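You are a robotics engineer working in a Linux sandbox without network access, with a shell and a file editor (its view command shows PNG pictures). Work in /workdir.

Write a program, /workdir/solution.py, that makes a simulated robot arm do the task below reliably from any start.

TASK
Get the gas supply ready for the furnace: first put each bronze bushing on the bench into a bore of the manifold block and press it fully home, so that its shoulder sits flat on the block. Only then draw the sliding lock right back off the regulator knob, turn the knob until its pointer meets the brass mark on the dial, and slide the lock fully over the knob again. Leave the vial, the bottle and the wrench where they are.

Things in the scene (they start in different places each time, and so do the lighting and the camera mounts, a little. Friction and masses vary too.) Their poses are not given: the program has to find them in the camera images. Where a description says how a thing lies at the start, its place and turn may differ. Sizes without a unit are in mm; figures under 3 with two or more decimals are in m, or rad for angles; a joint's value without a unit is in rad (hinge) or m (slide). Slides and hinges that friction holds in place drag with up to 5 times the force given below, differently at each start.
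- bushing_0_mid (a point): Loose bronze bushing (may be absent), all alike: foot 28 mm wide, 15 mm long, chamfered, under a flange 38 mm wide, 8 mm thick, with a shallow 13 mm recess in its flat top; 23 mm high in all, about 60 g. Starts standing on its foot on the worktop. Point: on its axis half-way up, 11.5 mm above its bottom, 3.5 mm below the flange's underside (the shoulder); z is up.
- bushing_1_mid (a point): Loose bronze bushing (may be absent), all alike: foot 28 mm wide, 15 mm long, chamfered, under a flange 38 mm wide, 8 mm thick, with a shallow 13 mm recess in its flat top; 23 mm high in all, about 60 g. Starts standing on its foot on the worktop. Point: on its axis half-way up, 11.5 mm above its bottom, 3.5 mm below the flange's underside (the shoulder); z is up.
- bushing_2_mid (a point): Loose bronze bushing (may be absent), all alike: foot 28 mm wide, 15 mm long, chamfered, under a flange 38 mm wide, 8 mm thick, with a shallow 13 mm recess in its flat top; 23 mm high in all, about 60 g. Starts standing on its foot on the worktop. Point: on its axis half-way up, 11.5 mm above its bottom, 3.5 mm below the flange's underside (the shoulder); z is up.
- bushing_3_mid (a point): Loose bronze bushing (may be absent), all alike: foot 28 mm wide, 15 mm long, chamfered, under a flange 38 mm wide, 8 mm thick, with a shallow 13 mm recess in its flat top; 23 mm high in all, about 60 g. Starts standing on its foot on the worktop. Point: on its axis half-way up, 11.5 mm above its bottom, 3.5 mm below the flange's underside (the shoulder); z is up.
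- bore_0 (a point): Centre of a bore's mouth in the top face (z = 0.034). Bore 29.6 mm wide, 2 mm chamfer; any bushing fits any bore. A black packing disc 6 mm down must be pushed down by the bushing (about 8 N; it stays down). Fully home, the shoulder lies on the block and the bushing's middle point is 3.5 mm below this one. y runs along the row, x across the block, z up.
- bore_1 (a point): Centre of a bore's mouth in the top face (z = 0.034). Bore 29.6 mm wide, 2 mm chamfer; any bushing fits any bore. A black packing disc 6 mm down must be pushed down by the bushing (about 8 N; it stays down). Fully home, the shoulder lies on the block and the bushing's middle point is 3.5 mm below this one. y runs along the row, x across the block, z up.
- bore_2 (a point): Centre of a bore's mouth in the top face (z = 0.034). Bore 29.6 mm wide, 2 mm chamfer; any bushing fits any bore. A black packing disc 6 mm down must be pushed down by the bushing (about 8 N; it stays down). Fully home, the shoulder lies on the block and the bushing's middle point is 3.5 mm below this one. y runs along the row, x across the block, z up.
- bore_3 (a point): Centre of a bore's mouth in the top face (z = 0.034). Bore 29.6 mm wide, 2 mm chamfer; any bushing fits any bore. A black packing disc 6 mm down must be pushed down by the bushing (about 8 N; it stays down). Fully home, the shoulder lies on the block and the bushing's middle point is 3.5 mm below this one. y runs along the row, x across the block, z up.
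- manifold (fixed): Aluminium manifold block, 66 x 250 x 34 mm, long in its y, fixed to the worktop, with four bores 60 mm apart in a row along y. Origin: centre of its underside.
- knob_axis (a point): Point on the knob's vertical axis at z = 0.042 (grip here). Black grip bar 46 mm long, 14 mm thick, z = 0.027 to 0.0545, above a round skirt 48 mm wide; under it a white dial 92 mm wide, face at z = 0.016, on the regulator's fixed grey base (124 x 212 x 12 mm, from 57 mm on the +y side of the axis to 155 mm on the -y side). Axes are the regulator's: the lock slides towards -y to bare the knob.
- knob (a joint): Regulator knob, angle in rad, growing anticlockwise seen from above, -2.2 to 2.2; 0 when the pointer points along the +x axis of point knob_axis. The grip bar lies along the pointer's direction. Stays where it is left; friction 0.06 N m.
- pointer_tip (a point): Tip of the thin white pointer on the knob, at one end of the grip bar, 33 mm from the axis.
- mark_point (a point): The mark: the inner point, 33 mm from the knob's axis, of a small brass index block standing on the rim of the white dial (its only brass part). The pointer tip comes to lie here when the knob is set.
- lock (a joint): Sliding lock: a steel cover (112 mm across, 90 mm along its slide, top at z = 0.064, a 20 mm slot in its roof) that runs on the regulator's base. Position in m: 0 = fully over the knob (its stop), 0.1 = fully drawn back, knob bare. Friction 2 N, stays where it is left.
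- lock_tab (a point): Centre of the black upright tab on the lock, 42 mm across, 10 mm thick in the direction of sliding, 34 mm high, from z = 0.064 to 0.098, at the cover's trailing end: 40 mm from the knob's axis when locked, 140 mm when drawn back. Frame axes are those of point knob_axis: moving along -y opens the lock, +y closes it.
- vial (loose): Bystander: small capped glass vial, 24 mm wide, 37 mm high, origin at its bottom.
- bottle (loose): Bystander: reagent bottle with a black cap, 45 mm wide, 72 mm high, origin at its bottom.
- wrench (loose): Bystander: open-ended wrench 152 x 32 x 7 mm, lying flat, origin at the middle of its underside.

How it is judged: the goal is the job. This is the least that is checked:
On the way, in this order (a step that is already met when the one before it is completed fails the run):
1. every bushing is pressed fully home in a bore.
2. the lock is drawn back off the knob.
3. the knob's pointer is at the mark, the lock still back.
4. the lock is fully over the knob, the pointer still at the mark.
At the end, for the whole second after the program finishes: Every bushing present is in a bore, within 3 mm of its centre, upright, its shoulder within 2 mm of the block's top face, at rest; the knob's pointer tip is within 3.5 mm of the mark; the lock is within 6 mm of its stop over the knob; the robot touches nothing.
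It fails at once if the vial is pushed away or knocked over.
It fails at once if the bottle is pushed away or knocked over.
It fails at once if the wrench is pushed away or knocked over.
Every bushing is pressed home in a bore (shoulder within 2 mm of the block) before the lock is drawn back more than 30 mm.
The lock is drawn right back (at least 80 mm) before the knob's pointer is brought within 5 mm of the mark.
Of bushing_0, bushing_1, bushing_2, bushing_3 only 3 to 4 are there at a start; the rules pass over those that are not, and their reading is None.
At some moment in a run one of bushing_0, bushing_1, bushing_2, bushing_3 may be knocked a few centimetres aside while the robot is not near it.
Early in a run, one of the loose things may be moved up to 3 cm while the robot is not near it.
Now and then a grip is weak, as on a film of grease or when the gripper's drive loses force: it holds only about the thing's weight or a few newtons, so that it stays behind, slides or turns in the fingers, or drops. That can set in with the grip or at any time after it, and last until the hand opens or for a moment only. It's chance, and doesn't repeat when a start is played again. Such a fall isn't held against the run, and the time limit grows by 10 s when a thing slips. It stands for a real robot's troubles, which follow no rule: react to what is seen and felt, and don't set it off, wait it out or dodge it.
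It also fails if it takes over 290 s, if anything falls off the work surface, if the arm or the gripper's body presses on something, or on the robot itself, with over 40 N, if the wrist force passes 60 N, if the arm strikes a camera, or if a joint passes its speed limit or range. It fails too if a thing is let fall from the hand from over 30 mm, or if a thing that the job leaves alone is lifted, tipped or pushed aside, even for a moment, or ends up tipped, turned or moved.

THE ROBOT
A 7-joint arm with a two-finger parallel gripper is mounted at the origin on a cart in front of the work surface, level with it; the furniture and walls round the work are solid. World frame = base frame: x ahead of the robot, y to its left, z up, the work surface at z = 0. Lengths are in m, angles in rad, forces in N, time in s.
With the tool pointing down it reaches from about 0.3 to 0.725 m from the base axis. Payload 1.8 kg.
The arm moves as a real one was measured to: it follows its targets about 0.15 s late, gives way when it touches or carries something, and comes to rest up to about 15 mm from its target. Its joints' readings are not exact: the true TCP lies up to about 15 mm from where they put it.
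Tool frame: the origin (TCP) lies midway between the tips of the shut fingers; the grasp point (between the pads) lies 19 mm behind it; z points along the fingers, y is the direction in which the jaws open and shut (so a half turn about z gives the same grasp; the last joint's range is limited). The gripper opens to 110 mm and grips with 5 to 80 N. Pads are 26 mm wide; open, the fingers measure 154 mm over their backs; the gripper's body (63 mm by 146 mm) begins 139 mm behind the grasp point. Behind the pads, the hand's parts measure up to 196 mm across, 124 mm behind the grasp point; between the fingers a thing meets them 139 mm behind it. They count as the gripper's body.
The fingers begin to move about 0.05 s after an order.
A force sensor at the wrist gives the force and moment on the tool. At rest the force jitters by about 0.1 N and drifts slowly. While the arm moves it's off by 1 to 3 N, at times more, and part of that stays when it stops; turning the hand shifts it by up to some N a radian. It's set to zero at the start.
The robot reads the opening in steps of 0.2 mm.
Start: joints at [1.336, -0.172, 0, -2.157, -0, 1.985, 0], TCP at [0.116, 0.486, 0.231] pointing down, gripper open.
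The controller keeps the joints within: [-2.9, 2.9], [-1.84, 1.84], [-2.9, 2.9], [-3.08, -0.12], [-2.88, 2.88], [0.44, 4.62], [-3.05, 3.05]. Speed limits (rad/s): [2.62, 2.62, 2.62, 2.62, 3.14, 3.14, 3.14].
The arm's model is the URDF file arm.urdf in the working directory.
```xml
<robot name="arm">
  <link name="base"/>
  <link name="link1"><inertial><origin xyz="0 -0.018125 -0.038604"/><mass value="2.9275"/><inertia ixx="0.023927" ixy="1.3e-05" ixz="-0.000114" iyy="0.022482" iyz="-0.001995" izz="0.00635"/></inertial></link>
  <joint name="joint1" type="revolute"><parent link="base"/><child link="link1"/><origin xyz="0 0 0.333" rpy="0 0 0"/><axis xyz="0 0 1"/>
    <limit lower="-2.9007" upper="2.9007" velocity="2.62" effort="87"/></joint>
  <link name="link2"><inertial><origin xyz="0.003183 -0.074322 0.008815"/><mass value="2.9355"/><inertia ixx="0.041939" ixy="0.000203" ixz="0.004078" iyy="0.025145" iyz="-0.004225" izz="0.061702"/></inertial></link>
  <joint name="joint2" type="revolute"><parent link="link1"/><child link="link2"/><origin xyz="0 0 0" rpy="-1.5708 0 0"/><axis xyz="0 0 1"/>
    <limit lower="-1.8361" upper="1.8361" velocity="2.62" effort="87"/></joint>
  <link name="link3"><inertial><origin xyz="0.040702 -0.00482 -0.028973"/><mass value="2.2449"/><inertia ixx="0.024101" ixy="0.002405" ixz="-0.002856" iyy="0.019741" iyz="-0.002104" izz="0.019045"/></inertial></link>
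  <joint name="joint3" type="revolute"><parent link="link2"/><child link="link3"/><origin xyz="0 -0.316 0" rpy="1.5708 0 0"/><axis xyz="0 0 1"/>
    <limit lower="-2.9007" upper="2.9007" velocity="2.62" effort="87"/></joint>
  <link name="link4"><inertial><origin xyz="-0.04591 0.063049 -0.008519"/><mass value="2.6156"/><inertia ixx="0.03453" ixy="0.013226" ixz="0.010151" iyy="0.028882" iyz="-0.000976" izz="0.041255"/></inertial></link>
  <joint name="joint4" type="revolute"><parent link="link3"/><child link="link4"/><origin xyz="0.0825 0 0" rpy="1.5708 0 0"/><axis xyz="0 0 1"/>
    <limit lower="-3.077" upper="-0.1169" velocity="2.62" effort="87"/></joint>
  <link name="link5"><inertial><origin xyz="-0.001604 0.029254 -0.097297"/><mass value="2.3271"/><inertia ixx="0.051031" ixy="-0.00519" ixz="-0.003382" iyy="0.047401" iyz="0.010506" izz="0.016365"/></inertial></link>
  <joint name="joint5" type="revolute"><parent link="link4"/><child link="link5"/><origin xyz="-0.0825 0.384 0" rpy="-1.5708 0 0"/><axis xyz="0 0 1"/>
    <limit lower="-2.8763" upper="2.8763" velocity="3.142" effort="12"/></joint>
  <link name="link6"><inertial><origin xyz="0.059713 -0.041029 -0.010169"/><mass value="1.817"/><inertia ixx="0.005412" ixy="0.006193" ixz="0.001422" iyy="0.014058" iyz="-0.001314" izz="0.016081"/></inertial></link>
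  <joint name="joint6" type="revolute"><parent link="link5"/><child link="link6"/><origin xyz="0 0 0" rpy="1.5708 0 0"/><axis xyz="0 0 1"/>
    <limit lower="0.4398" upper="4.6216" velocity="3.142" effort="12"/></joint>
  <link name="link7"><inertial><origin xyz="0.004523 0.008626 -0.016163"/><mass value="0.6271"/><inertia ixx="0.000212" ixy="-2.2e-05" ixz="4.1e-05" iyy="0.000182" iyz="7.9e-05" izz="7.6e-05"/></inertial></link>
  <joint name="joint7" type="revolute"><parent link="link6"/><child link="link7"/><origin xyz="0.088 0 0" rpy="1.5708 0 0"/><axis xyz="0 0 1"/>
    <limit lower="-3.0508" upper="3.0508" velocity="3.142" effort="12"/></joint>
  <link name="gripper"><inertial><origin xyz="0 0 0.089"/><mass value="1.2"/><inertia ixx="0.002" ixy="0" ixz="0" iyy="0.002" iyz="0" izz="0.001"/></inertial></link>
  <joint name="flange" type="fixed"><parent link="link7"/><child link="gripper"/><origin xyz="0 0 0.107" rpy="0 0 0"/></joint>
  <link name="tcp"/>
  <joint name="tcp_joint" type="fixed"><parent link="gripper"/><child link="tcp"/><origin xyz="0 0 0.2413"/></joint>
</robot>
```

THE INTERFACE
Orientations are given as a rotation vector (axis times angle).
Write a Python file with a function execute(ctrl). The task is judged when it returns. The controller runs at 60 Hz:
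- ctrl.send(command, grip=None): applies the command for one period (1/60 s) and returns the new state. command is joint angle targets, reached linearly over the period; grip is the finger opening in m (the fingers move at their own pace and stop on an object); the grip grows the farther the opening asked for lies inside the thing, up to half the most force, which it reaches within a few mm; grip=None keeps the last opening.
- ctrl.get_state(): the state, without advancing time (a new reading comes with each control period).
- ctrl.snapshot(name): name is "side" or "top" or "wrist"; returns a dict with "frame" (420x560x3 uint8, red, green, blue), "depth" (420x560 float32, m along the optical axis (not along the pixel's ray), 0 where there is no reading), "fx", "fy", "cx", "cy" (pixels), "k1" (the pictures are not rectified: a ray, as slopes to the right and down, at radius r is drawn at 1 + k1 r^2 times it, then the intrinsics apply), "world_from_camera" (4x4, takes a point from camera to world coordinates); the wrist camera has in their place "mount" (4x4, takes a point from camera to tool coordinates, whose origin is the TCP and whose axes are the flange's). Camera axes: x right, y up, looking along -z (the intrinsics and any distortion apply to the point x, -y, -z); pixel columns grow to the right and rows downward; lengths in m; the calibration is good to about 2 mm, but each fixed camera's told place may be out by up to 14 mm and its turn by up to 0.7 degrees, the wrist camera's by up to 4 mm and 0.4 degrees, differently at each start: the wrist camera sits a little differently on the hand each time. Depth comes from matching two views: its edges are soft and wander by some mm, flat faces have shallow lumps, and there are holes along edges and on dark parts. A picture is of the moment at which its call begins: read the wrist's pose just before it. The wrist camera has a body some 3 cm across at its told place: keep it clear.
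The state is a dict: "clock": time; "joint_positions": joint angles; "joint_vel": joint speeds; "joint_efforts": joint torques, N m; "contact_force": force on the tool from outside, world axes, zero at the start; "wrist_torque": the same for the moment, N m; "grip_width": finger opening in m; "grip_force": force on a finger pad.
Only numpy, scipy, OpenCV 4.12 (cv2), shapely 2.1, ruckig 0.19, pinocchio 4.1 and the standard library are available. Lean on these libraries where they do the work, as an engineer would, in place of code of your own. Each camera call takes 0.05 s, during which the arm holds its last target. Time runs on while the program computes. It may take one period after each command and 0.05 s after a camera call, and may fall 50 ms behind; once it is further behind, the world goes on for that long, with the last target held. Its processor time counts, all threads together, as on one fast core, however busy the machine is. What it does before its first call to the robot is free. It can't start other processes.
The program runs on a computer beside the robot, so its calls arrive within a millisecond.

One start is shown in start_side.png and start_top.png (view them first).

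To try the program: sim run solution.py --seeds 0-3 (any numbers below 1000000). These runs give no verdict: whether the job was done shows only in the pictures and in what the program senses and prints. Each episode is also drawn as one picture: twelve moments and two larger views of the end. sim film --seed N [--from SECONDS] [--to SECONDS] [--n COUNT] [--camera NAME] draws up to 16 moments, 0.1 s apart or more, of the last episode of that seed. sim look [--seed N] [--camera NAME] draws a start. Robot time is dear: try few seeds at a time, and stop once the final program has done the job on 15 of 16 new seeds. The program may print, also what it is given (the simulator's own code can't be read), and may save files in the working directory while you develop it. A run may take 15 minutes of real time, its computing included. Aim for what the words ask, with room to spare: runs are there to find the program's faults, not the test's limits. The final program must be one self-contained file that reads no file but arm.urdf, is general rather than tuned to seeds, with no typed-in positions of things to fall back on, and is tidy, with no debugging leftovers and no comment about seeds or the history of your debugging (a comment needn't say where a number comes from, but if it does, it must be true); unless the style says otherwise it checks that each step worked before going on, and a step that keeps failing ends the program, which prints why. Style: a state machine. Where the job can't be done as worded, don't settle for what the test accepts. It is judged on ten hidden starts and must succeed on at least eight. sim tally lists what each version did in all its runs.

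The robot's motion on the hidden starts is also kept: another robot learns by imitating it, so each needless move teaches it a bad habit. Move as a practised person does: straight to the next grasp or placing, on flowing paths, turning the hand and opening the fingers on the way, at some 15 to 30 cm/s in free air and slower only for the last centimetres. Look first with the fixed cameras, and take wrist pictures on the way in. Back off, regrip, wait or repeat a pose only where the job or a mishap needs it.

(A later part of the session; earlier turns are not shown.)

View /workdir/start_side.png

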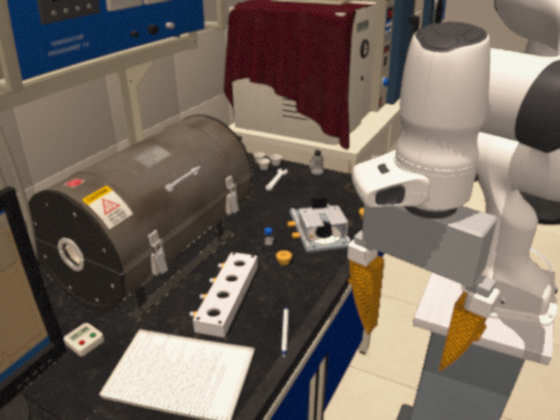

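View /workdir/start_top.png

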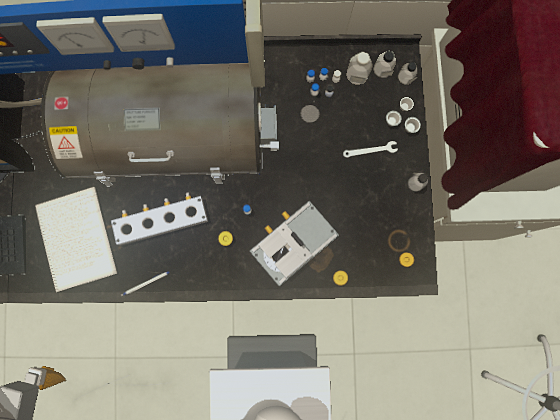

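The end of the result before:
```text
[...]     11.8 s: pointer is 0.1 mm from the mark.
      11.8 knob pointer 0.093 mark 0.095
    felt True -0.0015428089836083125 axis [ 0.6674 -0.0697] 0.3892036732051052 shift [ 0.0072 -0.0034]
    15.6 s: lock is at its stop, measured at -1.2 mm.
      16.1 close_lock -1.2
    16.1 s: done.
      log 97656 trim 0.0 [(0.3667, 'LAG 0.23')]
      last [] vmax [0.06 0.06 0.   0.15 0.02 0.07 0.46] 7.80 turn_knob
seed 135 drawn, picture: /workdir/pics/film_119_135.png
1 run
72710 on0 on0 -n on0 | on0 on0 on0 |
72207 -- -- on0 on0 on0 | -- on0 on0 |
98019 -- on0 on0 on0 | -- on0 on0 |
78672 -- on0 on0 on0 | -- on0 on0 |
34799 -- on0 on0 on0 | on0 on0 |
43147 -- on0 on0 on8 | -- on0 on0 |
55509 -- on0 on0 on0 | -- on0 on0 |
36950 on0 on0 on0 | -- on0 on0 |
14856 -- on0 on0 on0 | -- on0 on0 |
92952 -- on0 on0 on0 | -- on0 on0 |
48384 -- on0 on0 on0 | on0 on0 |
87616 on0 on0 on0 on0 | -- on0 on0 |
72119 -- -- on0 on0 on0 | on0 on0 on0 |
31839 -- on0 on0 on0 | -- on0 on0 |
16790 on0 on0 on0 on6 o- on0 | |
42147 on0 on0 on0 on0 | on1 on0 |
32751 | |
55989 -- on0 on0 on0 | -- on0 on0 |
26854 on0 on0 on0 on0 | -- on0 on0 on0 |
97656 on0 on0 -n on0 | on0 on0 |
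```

```bash
cd /workdir && awk 'length>120' solution.py; md5sum solution.py; sim run solution.py --seeds 138-141
```

```text
f3cfa9da096c195b6ca87ab7c33a06a2  solution.py
seed 138: ran (42.82 s, 0.28 s of it while the program computed)
  peaks (forces smoothed over 0.04 s; joint_speed as a share of its limit): {'wrist_N': 18.06, 'joint_speed': 0.45}
  printed:
    7.0 s: bushing 1 of 4 is home, shoulder gap -0.2 mm.
    13.2 s: bushing 2 of 4 is home, shoulder gap -0.1 mm.
    20.3 s: bushing 3 of 4 is home, shoulder gap -0.1 mm.
    27.9 s: bushing 4 of 4 is home, shoulder gap -0.1 mm.
    37.4 s: pointer is 0.0 mm from the mark.
    41.0 s: lock is at its stop, measured at -2.0 mm.
    41.5 s: done.
seed 139: ran (34.81 s, 0.28 s of it while the program computed)
  peaks (forces smoothed over 0.04 s; joint_speed as a share of its limit): {'wrist_N': 17.95, 'joint_speed': 0.44}
  printed:
    7.1 s: bushing 1 of 3 is home, shoulder gap -0.3 mm.
    12.9 s: bushing 2 of 3 is home, shoulder gap -0.3 mm.
    19.6 s: bushing 3 of 3 is home, shoulder gap -0.1 mm.
    29.2 s: pointer is 0.1 mm from the mark.
    33.0 s: lock is at its stop, measured at -2.1 mm.
    33.5 s: done.
seed 140: ran (45.72 s, 0.28 s of it while the program computed)
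  peaks (forces smoothed over 0.04 s; joint_speed as a share of its limit): {'wrist_N': 18.17, 'joint_speed': 0.45}
  printed:
    7.4 s: bushing 1 of 4 is home, shoulder gap -0.2 mm.
    14.0 s: bushing 2 of 4 is home, shoulder gap -0.3 mm.
    21.7 s: bushing 3 of 4 is home, shoulder gap -0.1 mm.
    29.4 s: bushing 4 of 4 is home, shoulder gap -0.0 mm.
    40.2 s: pointer is 0.2 mm from the mark.
    43.9 s: lock is at its stop, measured at -1.8 mm.
    44.4 s: done.
seed 141: ran (36.58 s, 0.28 s of it while the program computed)
  peaks (forces smoothed over 0.04 s; joint_speed as a share of its limit): {'wrist_N': 18.0, 'joint_speed': 0.45}
  printed:
    6.6 s: bushing 1 of 3 is home, shoulder gap -0.3 mm.
    13.8 s: bushing 2 of 3 is home, shoulder gap -0.1 mm.
    21.3 s: bushing 3 of 3 is home, shoulder gap -0.1 mm.
    31.3 s: pointer is 0.2 mm from the mark.
    34.8 s: lock is at its stop, measured at -1.1 mm.
    35.3 s: done.
seed 138 drawn, picture: /workdir/pics/film_123_138.png
seed 139 drawn, picture: /workdir/pics/film_123_139.png
seed 140 drawn, picture: /workdir/pics/film_123_140.png
seed 141 drawn, picture: /workdir/pics/film_123_141.png
4 run
```

```bash
cd /workdir && sim run solution.py --seeds 142-147
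```

```text
seed 142: ran (49.73 s, 0.37 s of it while the program computed)
  peaks (forces smoothed over 0.04 s; joint_speed as a share of its limit): {'wrist_N': 17.89, 'joint_speed': 0.44}
  printed:
    7.0 s: bushing 1 of 4 is home, shoulder gap -0.3 mm.
    13.5 s: bushing 2 of 4 is home, shoulder gap -0.2 mm.
    17.6 s: bushing slipped out of the fingers.
    25.3 s: bushing 3 of 4 is home, shoulder gap -0.1 mm.
    33.1 s: bushing 4 of 4 is home, shoulder gap -0.2 mm.
    44.1 s: pointer is 0.4 mm from the mark.
    47.9 s: lock is at its stop, measured at -2.3 mm.
    48.4 s: done.
seed 143: ran (40.58 s, 0.28 s of it while the program computed)
  peaks (forces smoothed over 0.04 s; joint_speed as a share of its limit): {'wrist_N': 17.81, 'joint_speed': 0.42}
  printed:
    8.7 s: bushing 1 of 3 is home, shoulder gap -0.2 mm.
    16.8 s: bushing 2 of 3 is home, shoulder gap -0.3 mm.
    25.3 s: bushing 3 of 3 is home, shoulder gap -0.3 mm.
    34.9 s: pointer is 0.3 mm from the mark.
    38.8 s: lock is at its stop, measured at -2.8 mm.
    39.3 s: done.
seed 144: ran (43.24 s, 0.28 s of it while the program computed)
  peaks (forces smoothed over 0.04 s; joint_speed as a share of its limit): {'wrist_N': 17.96, 'joint_speed': 0.43}
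  printed:
    6.8 s: bushing 1 of 4 is home, shoulder gap -0.1 mm.
    13.5 s: bushing 2 of 4 is home, shoulder gap -0.3 mm.
    20.3 s: bushing 3 of 4 is home, shoulder gap -0.2 mm.
    28.4 s: bushing 4 of 4 is home, shoulder gap -0.2 mm.
    37.9 s: pointer is 0.1 mm from the mark.
    41.4 s: lock is at its stop, measured at -1.9 mm.
    41.9 s: done.
seed 145: ran (48.44 s, 0.39 s of it while the program computed)
  peaks (forces smoothed over 0.04 s; joint_speed as a share of its limit): {'wrist_N': 17.87, 'joint_speed': 0.45}
  printed:
    7.0 s: bushing 1 of 4 is home, shoulder gap -0.2 mm.
    10.6 s: bushing slipped out of the fingers.
    18.0 s: bushing 2 of 4 is home, shoulder gap -0.2 mm.
    25.3 s: bushing 3 of 4 is home, shoulder gap -0.3 mm.
    32.9 s: bushing 4 of 4 is home, shoulder gap 0.1 mm.
    42.7 s: pointer is 0.8 mm from the mark.
    46.6 s: lock is at its stop, measured at -1.4 mm.
    47.1 s: done.
seed 146: ran (37.51 s, 0.21 s of it while the program computed)
  peaks (forces smoothed over 0.04 s; joint_speed as a share of its limit): {'wrist_N': 17.94, 'joint_speed': 0.46}
  printed:
    7.1 s: bushing 1 of 3 is home, shoulder gap -0.1 mm.
    14.1 s: bushing 2 of 3 is home, shoulder gap 0.0 mm.
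    22.1 s: bushing 3 of 3 is home, shoulder gap -0.0 mm.
    31.8 s: pointer is 0.2 mm from the mark.
    35.7 s: lock is at its stop, measured at -1.4 mm.
    36.2 s: done.
seed 147: ran (42.51 s, 0.21 s of it while the program computed)
  peaks (forces smoothed over 0.04 s; joint_speed as a share of its limit): {'wrist_N': 17.97, 'joint_speed': 0.44}
  printed:
    6.8 s: bushing 1 of 4 is home, shoulder gap -0.2 mm.
    12.5 s: bushing 2 of 4 is home, shoulder gap -0.1 mm.
    19.8 s: bushing 3 of 4 is home, shoulder gap -0.2 mm.
    27.2 s: bushing 4 of 4 is home, shoulder gap 0.0 mm.
    36.8 s: pointer is 0.3 mm from the mark.
    40.7 s: lock is at its stop, measured at -1.8 mm.
    41.2 s: done.
seed 142 drawn, picture: /workdir/pics/film_129_142.png
seed 143 drawn, picture: /workdir/pics/film_129_143.png
seed 144 drawn, picture: /workdir/pics/film_129_144.png
seed 145 drawn, picture: /workdir/pics/film_129_145.png
seed 146 drawn, picture: /workdir/pics/film_129_146.png
seed 147 drawn, picture: /workdir/pics/film_129_147.png
6 run
```

```bash
cd /workdir && sim run solution.py --seeds 148-153
```

```text
seed 148: ran (33.02 s, 0.27 s of it while the program computed)
  peaks (forces smoothed over 0.04 s; joint_speed as a share of its limit): {'wrist_N': 18.61, 'joint_speed': 0.43}
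  printed:
    6.8 s: bushing 1 of 3 is home, shoulder gap -0.2 mm.
    12.2 s: bushing 2 of 3 is home, shoulder gap 0.0 mm.
    18.1 s: bushing 3 of 3 is home, shoulder gap -0.2 mm.
    27.3 s: pointer is 0.2 mm from the mark.
    31.2 s: lock is at its stop, measured at -2.0 mm.
    31.7 s: done.
seed 149: ran (42.62 s, 0.28 s of it while the program computed)
  peaks (forces smoothed over 0.04 s; joint_speed as a share of its limit): {'wrist_N': 17.9, 'joint_speed': 0.45}
  printed:
    7.2 s: bushing 1 of 4 is home, shoulder gap -0.3 mm.
    13.8 s: bushing 2 of 4 is home, shoulder gap -0.2 mm.
    20.5 s: bushing 3 of 4 is home, shoulder gap -0.3 mm.
    28.0 s: bushing 4 of 4 is home, shoulder gap -0.4 mm.
    36.9 s: pointer is 0.4 mm from the mark.
    40.8 s: lock is at its stop, measured at -1.3 mm.
    41.3 s: done.
seed 150: ran (37.58 s, 0.28 s of it while the program computed)
  peaks (forces smoothed over 0.04 s; joint_speed as a share of its limit): {'wrist_N': 18.28, 'joint_speed': 0.43}
  printed:
    7.1 s: bushing 1 of 3 is home, shoulder gap -0.1 mm.
    14.4 s: bushing 2 of 3 is home, shoulder gap -0.2 mm.
    22.6 s: bushing 3 of 3 is home, shoulder gap -0.2 mm.
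    32.0 s: pointer is 0.8 mm from the mark.
    35.8 s: lock is at its stop, measured at -2.2 mm.
    36.3 s: done.
seed 151: ran (44.31 s, 0.39 s of it while the program computed)
  peaks (forces smoothed over 0.04 s; joint_speed as a share of its limit): {'wrist_N': 17.62, 'joint_speed': 0.44}
  printed:
    3.9 s: bushing slipped out of the fingers.
    10.4 s: bushing 1 of 4 is home, shoulder gap -0.1 mm.
    15.8 s: bushing 2 of 4 is home, shoulder gap -0.0 mm.
    22.0 s: bushing 3 of 4 is home, shoulder gap -0.2 mm.
    28.6 s: bushing 4 of 4 is home, shoulder gap -0.3 mm.
    38.7 s: pointer is 0.2 mm from the mark.
    42.5 s: lock is at its stop, measured at -0.8 mm.
    43.0 s: done.
seed 152: ran (35.69 s, 0.21 s of it while the program computed)
  peaks (forces smoothed over 0.04 s; joint_speed as a share of its limit): {'wrist_N': 17.71, 'joint_speed': 0.45}
  printed:
    6.9 s: bushing 1 of 3 is home, shoulder gap -0.2 mm.
    13.9 s: bushing 2 of 3 is home, shoulder gap -0.2 mm.
    20.4 s: bushing 3 of 3 is home, shoulder gap -0.3 mm.
    29.9 s: pointer is 0.3 mm from the mark.
    33.9 s: lock is at its stop, measured at -1.6 mm.
    34.4 s: done.
seed 153: ran (41.03 s, 0.28 s of it while the program computed)
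  peaks (forces smoothed over 0.04 s; joint_speed as a share of its limit): {'wrist_N': 17.62, 'joint_speed': 0.45}
  printed:
    6.2 s: bushing 1 of 4 is home, shoulder gap -0.1 mm.
    11.8 s: bushing 2 of 4 is home, shoulder gap -0.2 mm.
    18.9 s: bushing 3 of 4 is home, shoulder gap -0.2 mm.
    26.0 s: bushing 4 of 4 is home, shoulder gap -0.3 mm.
    35.4 s: pointer is 1.1 mm from the mark.
    39.2 s: lock is at its stop, measured at -2.1 mm.
    39.7 s: done.
seed 148 drawn, picture: /workdir/pics/film_135_148.png
seed 149 drawn, picture: /workdir/pics/film_135_149.png
seed 150 drawn, picture: /workdir/pics/film_135_150.png
seed 151 drawn, picture: /workdir/pics/film_135_151.png
seed 152 drawn, picture: /workdir/pics/film_135_152.png
seed 153 drawn, picture: /workdir/pics/film_135_153.png
6 run
```

```bash
cd /workdir && python3 - <<'E'
import cv2,glob,os,numpy as np
T=[]
for s in range(138,154):
    im=cv2.imread(max(glob.glob(f'pics/film_*_{s}.png'),key=os.path.getmtime))
    a=cv2.resize(im[70:180,100:215],(282,270),interpolation=2);b=cv2.resize(im[520:630,1000:1115],(282,270),interpolation=2)
    c=cv2.resize(im[800:1020,710:1080],(454,270),interpolation=2)
    T.append(cv2.putText(np.hstack([a,b,c]),str(s),(5,22),0,.8,(0,255,0),2))
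for n,f in((0,'a.png'),(8,'b.png')):cv2.imwrite(f,np.vstack([np.hstack(T[n+k:n+k+2]) for k in range(0,8,2)]))
E
md5sum solution.py; sim tally | tail -25; grep -niE 'seed|debug|todo|pickle|open\(' solution.py; wc -l solution.py
```

View /workdir/a.png

View /workdir/b.png

```text
f3cfa9da096c195b6ca87ab7c33a06a2  solution.py
versions 1-23: 78 runs
version 24, dev/dbg_lock.py: 1 runs, on seeds 106; peak wrist force 17 N, highest fall 0 mm, largest shift of a thing to be left alone 0 mm
version 25, solution.py: 4 runs, on seeds 106,108-110; peak wrist force 18 N, highest fall 0 mm, largest shift of a thing to be left alone 0 mm
version 26, dev/dbg_lock.py: 1 runs, on seeds 108; peak wrist force 18 N, highest fall 0 mm, largest shift of a thing to be left alone 0 mm
version 27, solution.py: 13 runs, on seeds 108,111-122; peak wrist force 37 N, highest fall 0 mm, largest shift of a thing to be left alone 0 mm
version 28, dev/dbg_stop.py: 1 runs, on seeds 121; peak wrist force 38 N, highest fall 0 mm, largest shift of a thing to be left alone 0 mm
version 29, solution.py: 1 runs, on seeds 121; peak wrist force 18 N, highest fall 0 mm, largest shift of a thing to be left alone 0 mm
version 30, solution.py: 8 runs, on seeds 121,123-129; peak wrist force 18 N, highest fall 1 mm, largest shift of a thing to be left alone 0 mm
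version 31, dev/dbg_drop.py: 1 runs, on seeds 12; peak wrist force 18 N, highest fall 36 mm, largest shift of a thing to be left alone 0 mm
version 32, dev/dbg_lock.py: 1 runs, on seeds 128; peak wrist force 10 N, highest fall 0 mm, largest shift of a thing to be left alone 0 mm
version 33, solution.py: 9 runs, on seeds 128,130-137; peak wrist force 20 N, highest fall 0 mm, largest shift of a thing to be left alone 0 mm
version 34, dev/dbg_lock.py: 1 runs, on seeds 135; peak wrist force 13 N, highest fall 0 mm, largest shift of a thing to be left alone 0 mm
version 35, solution.py as it stands: 16 runs, on seeds 138-153; peak wrist force 19 N, highest fall 0 mm, largest shift of a thing to be left alone 0 mm
1713 solution.py
```

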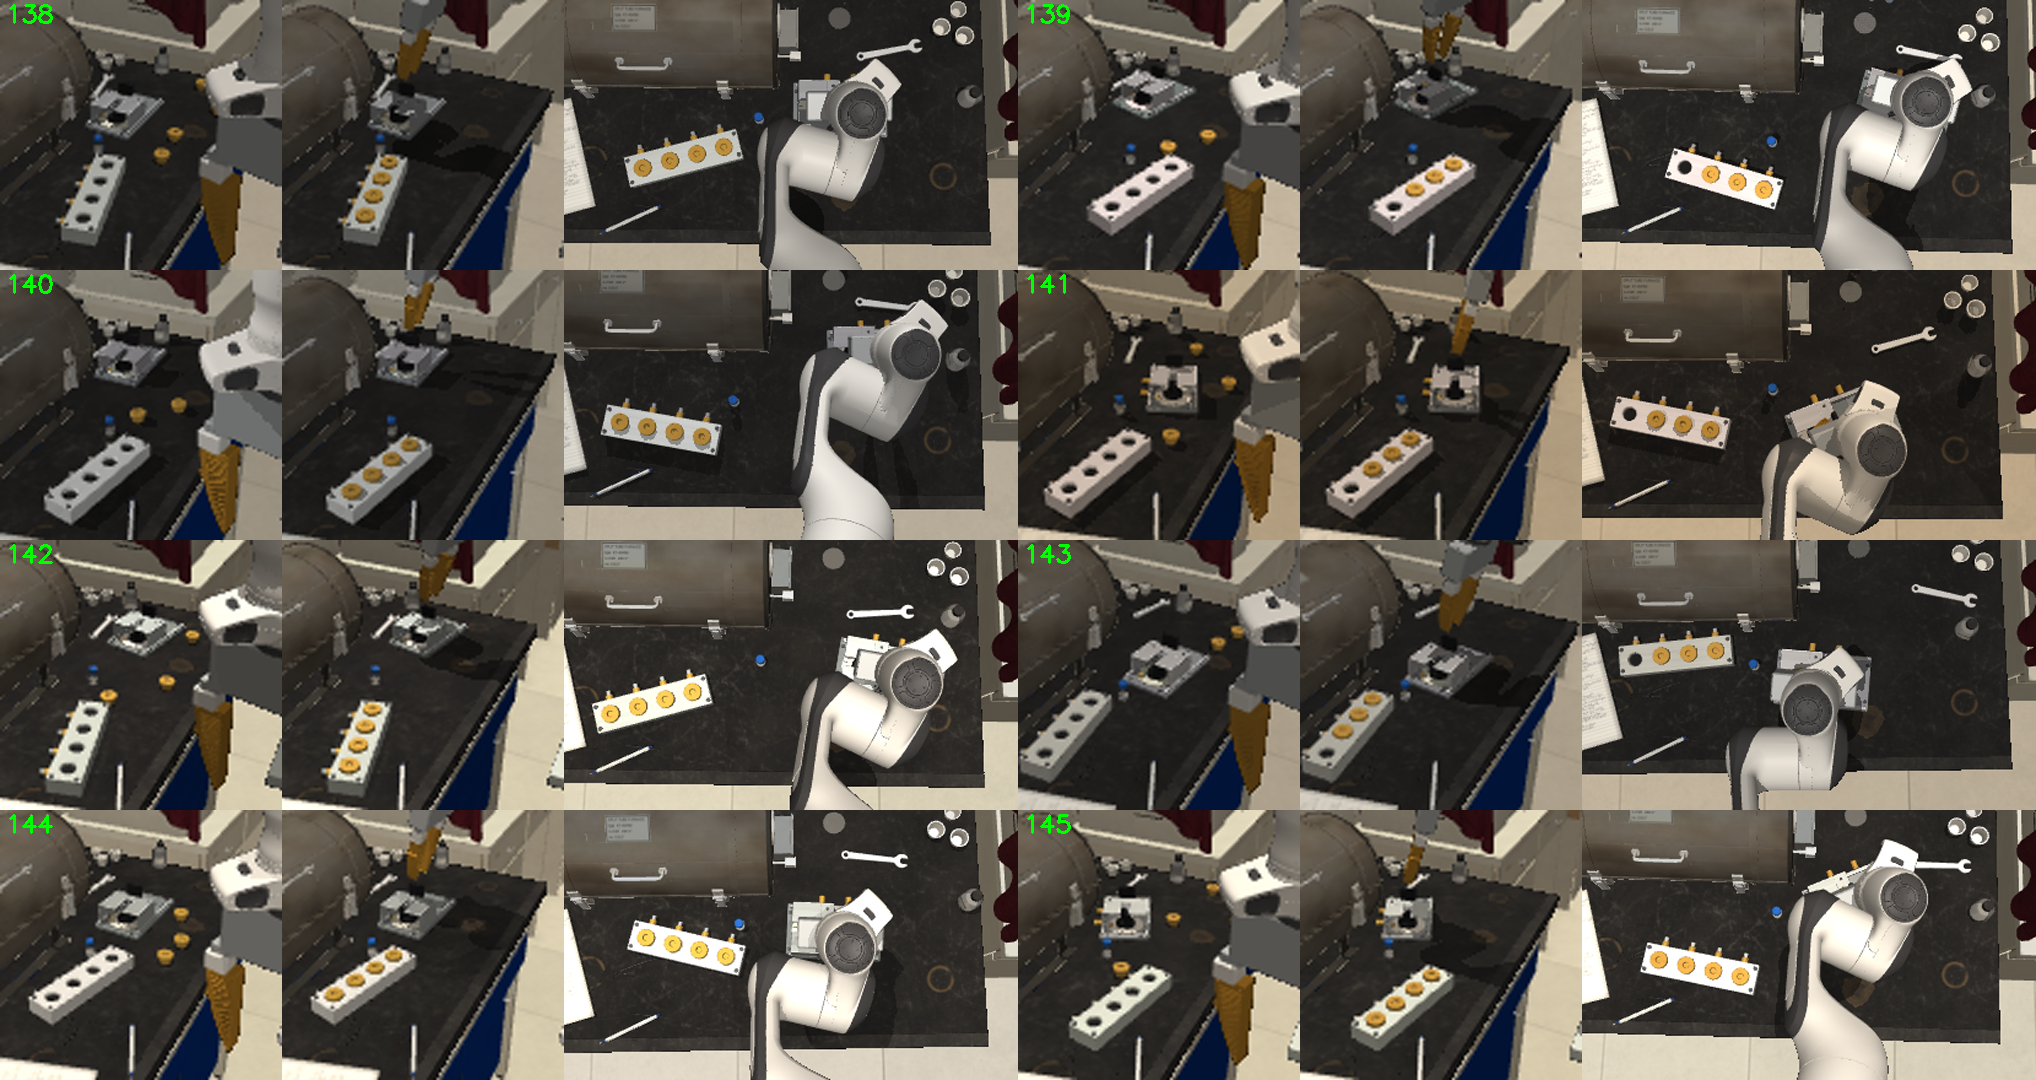

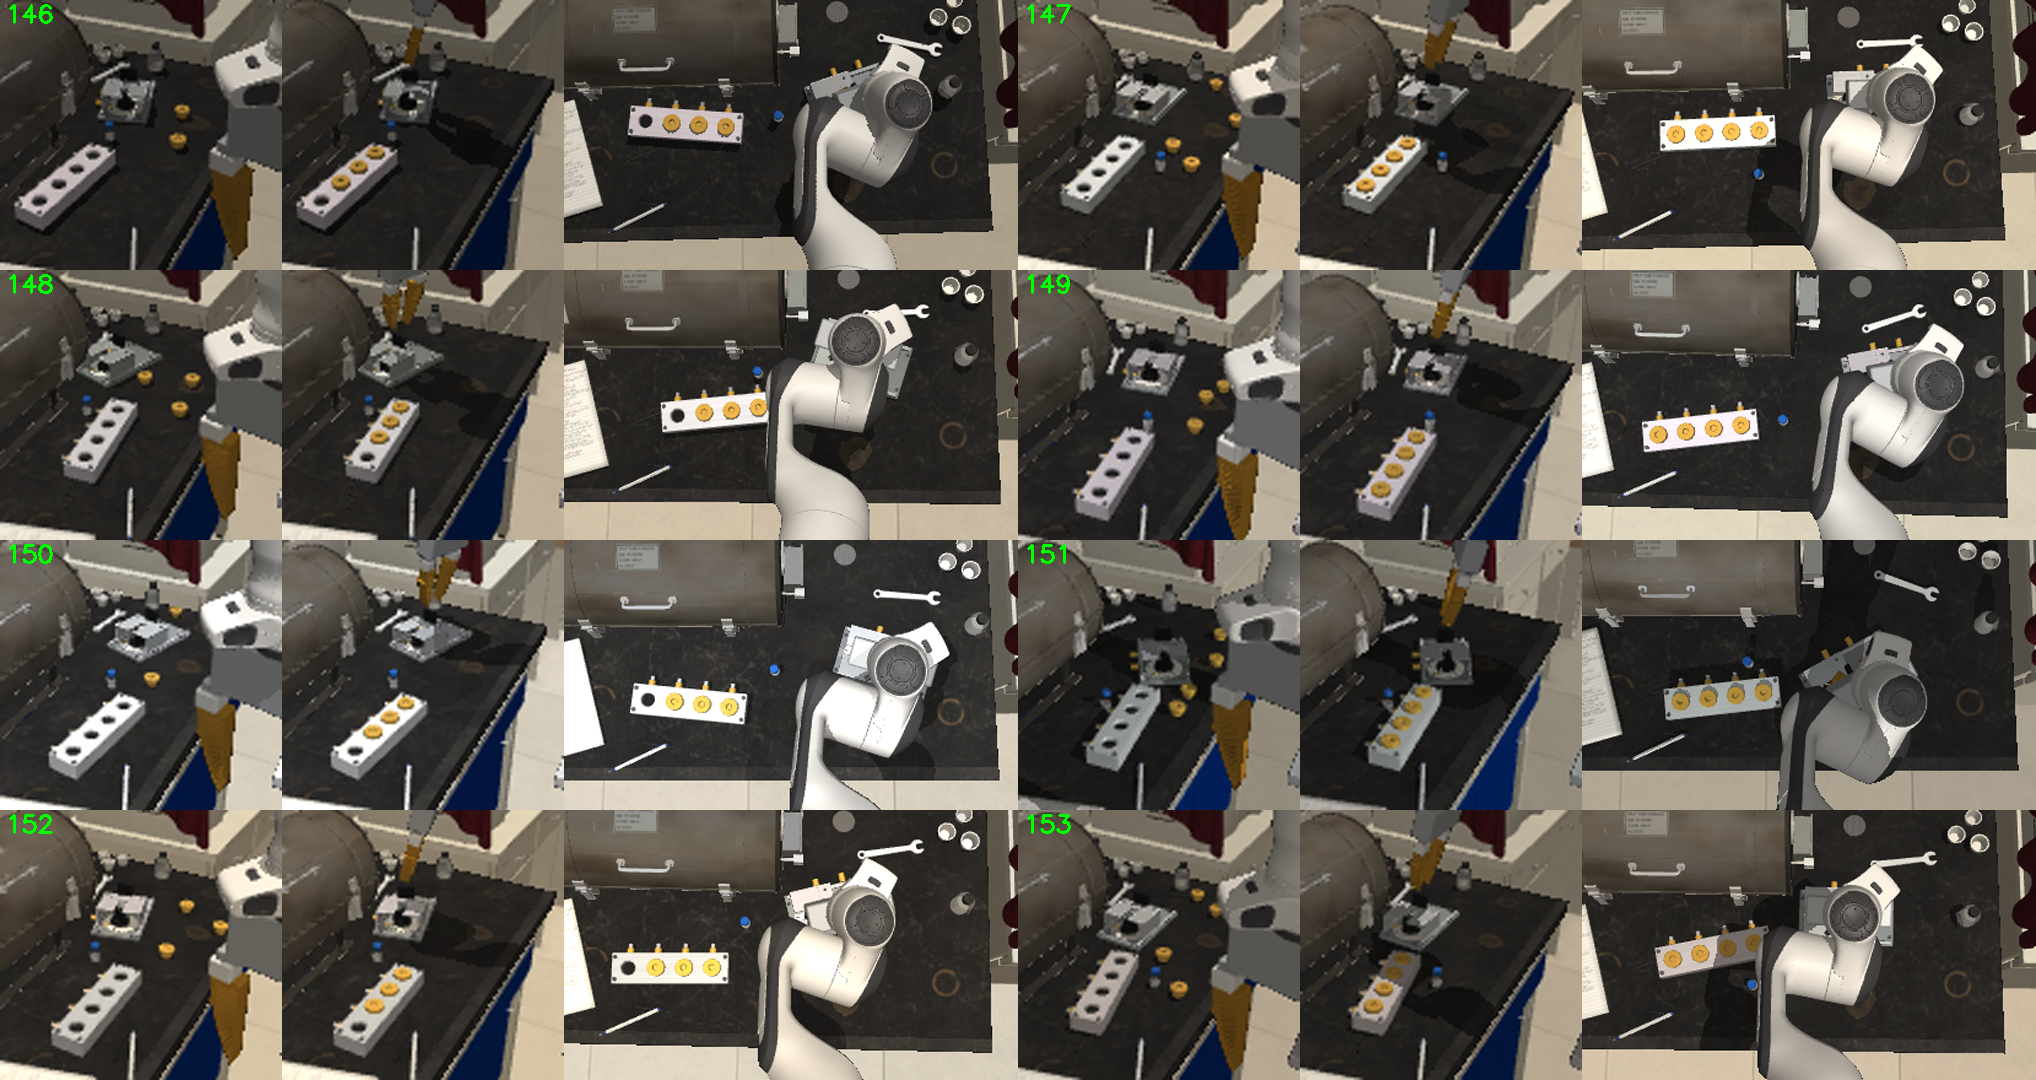

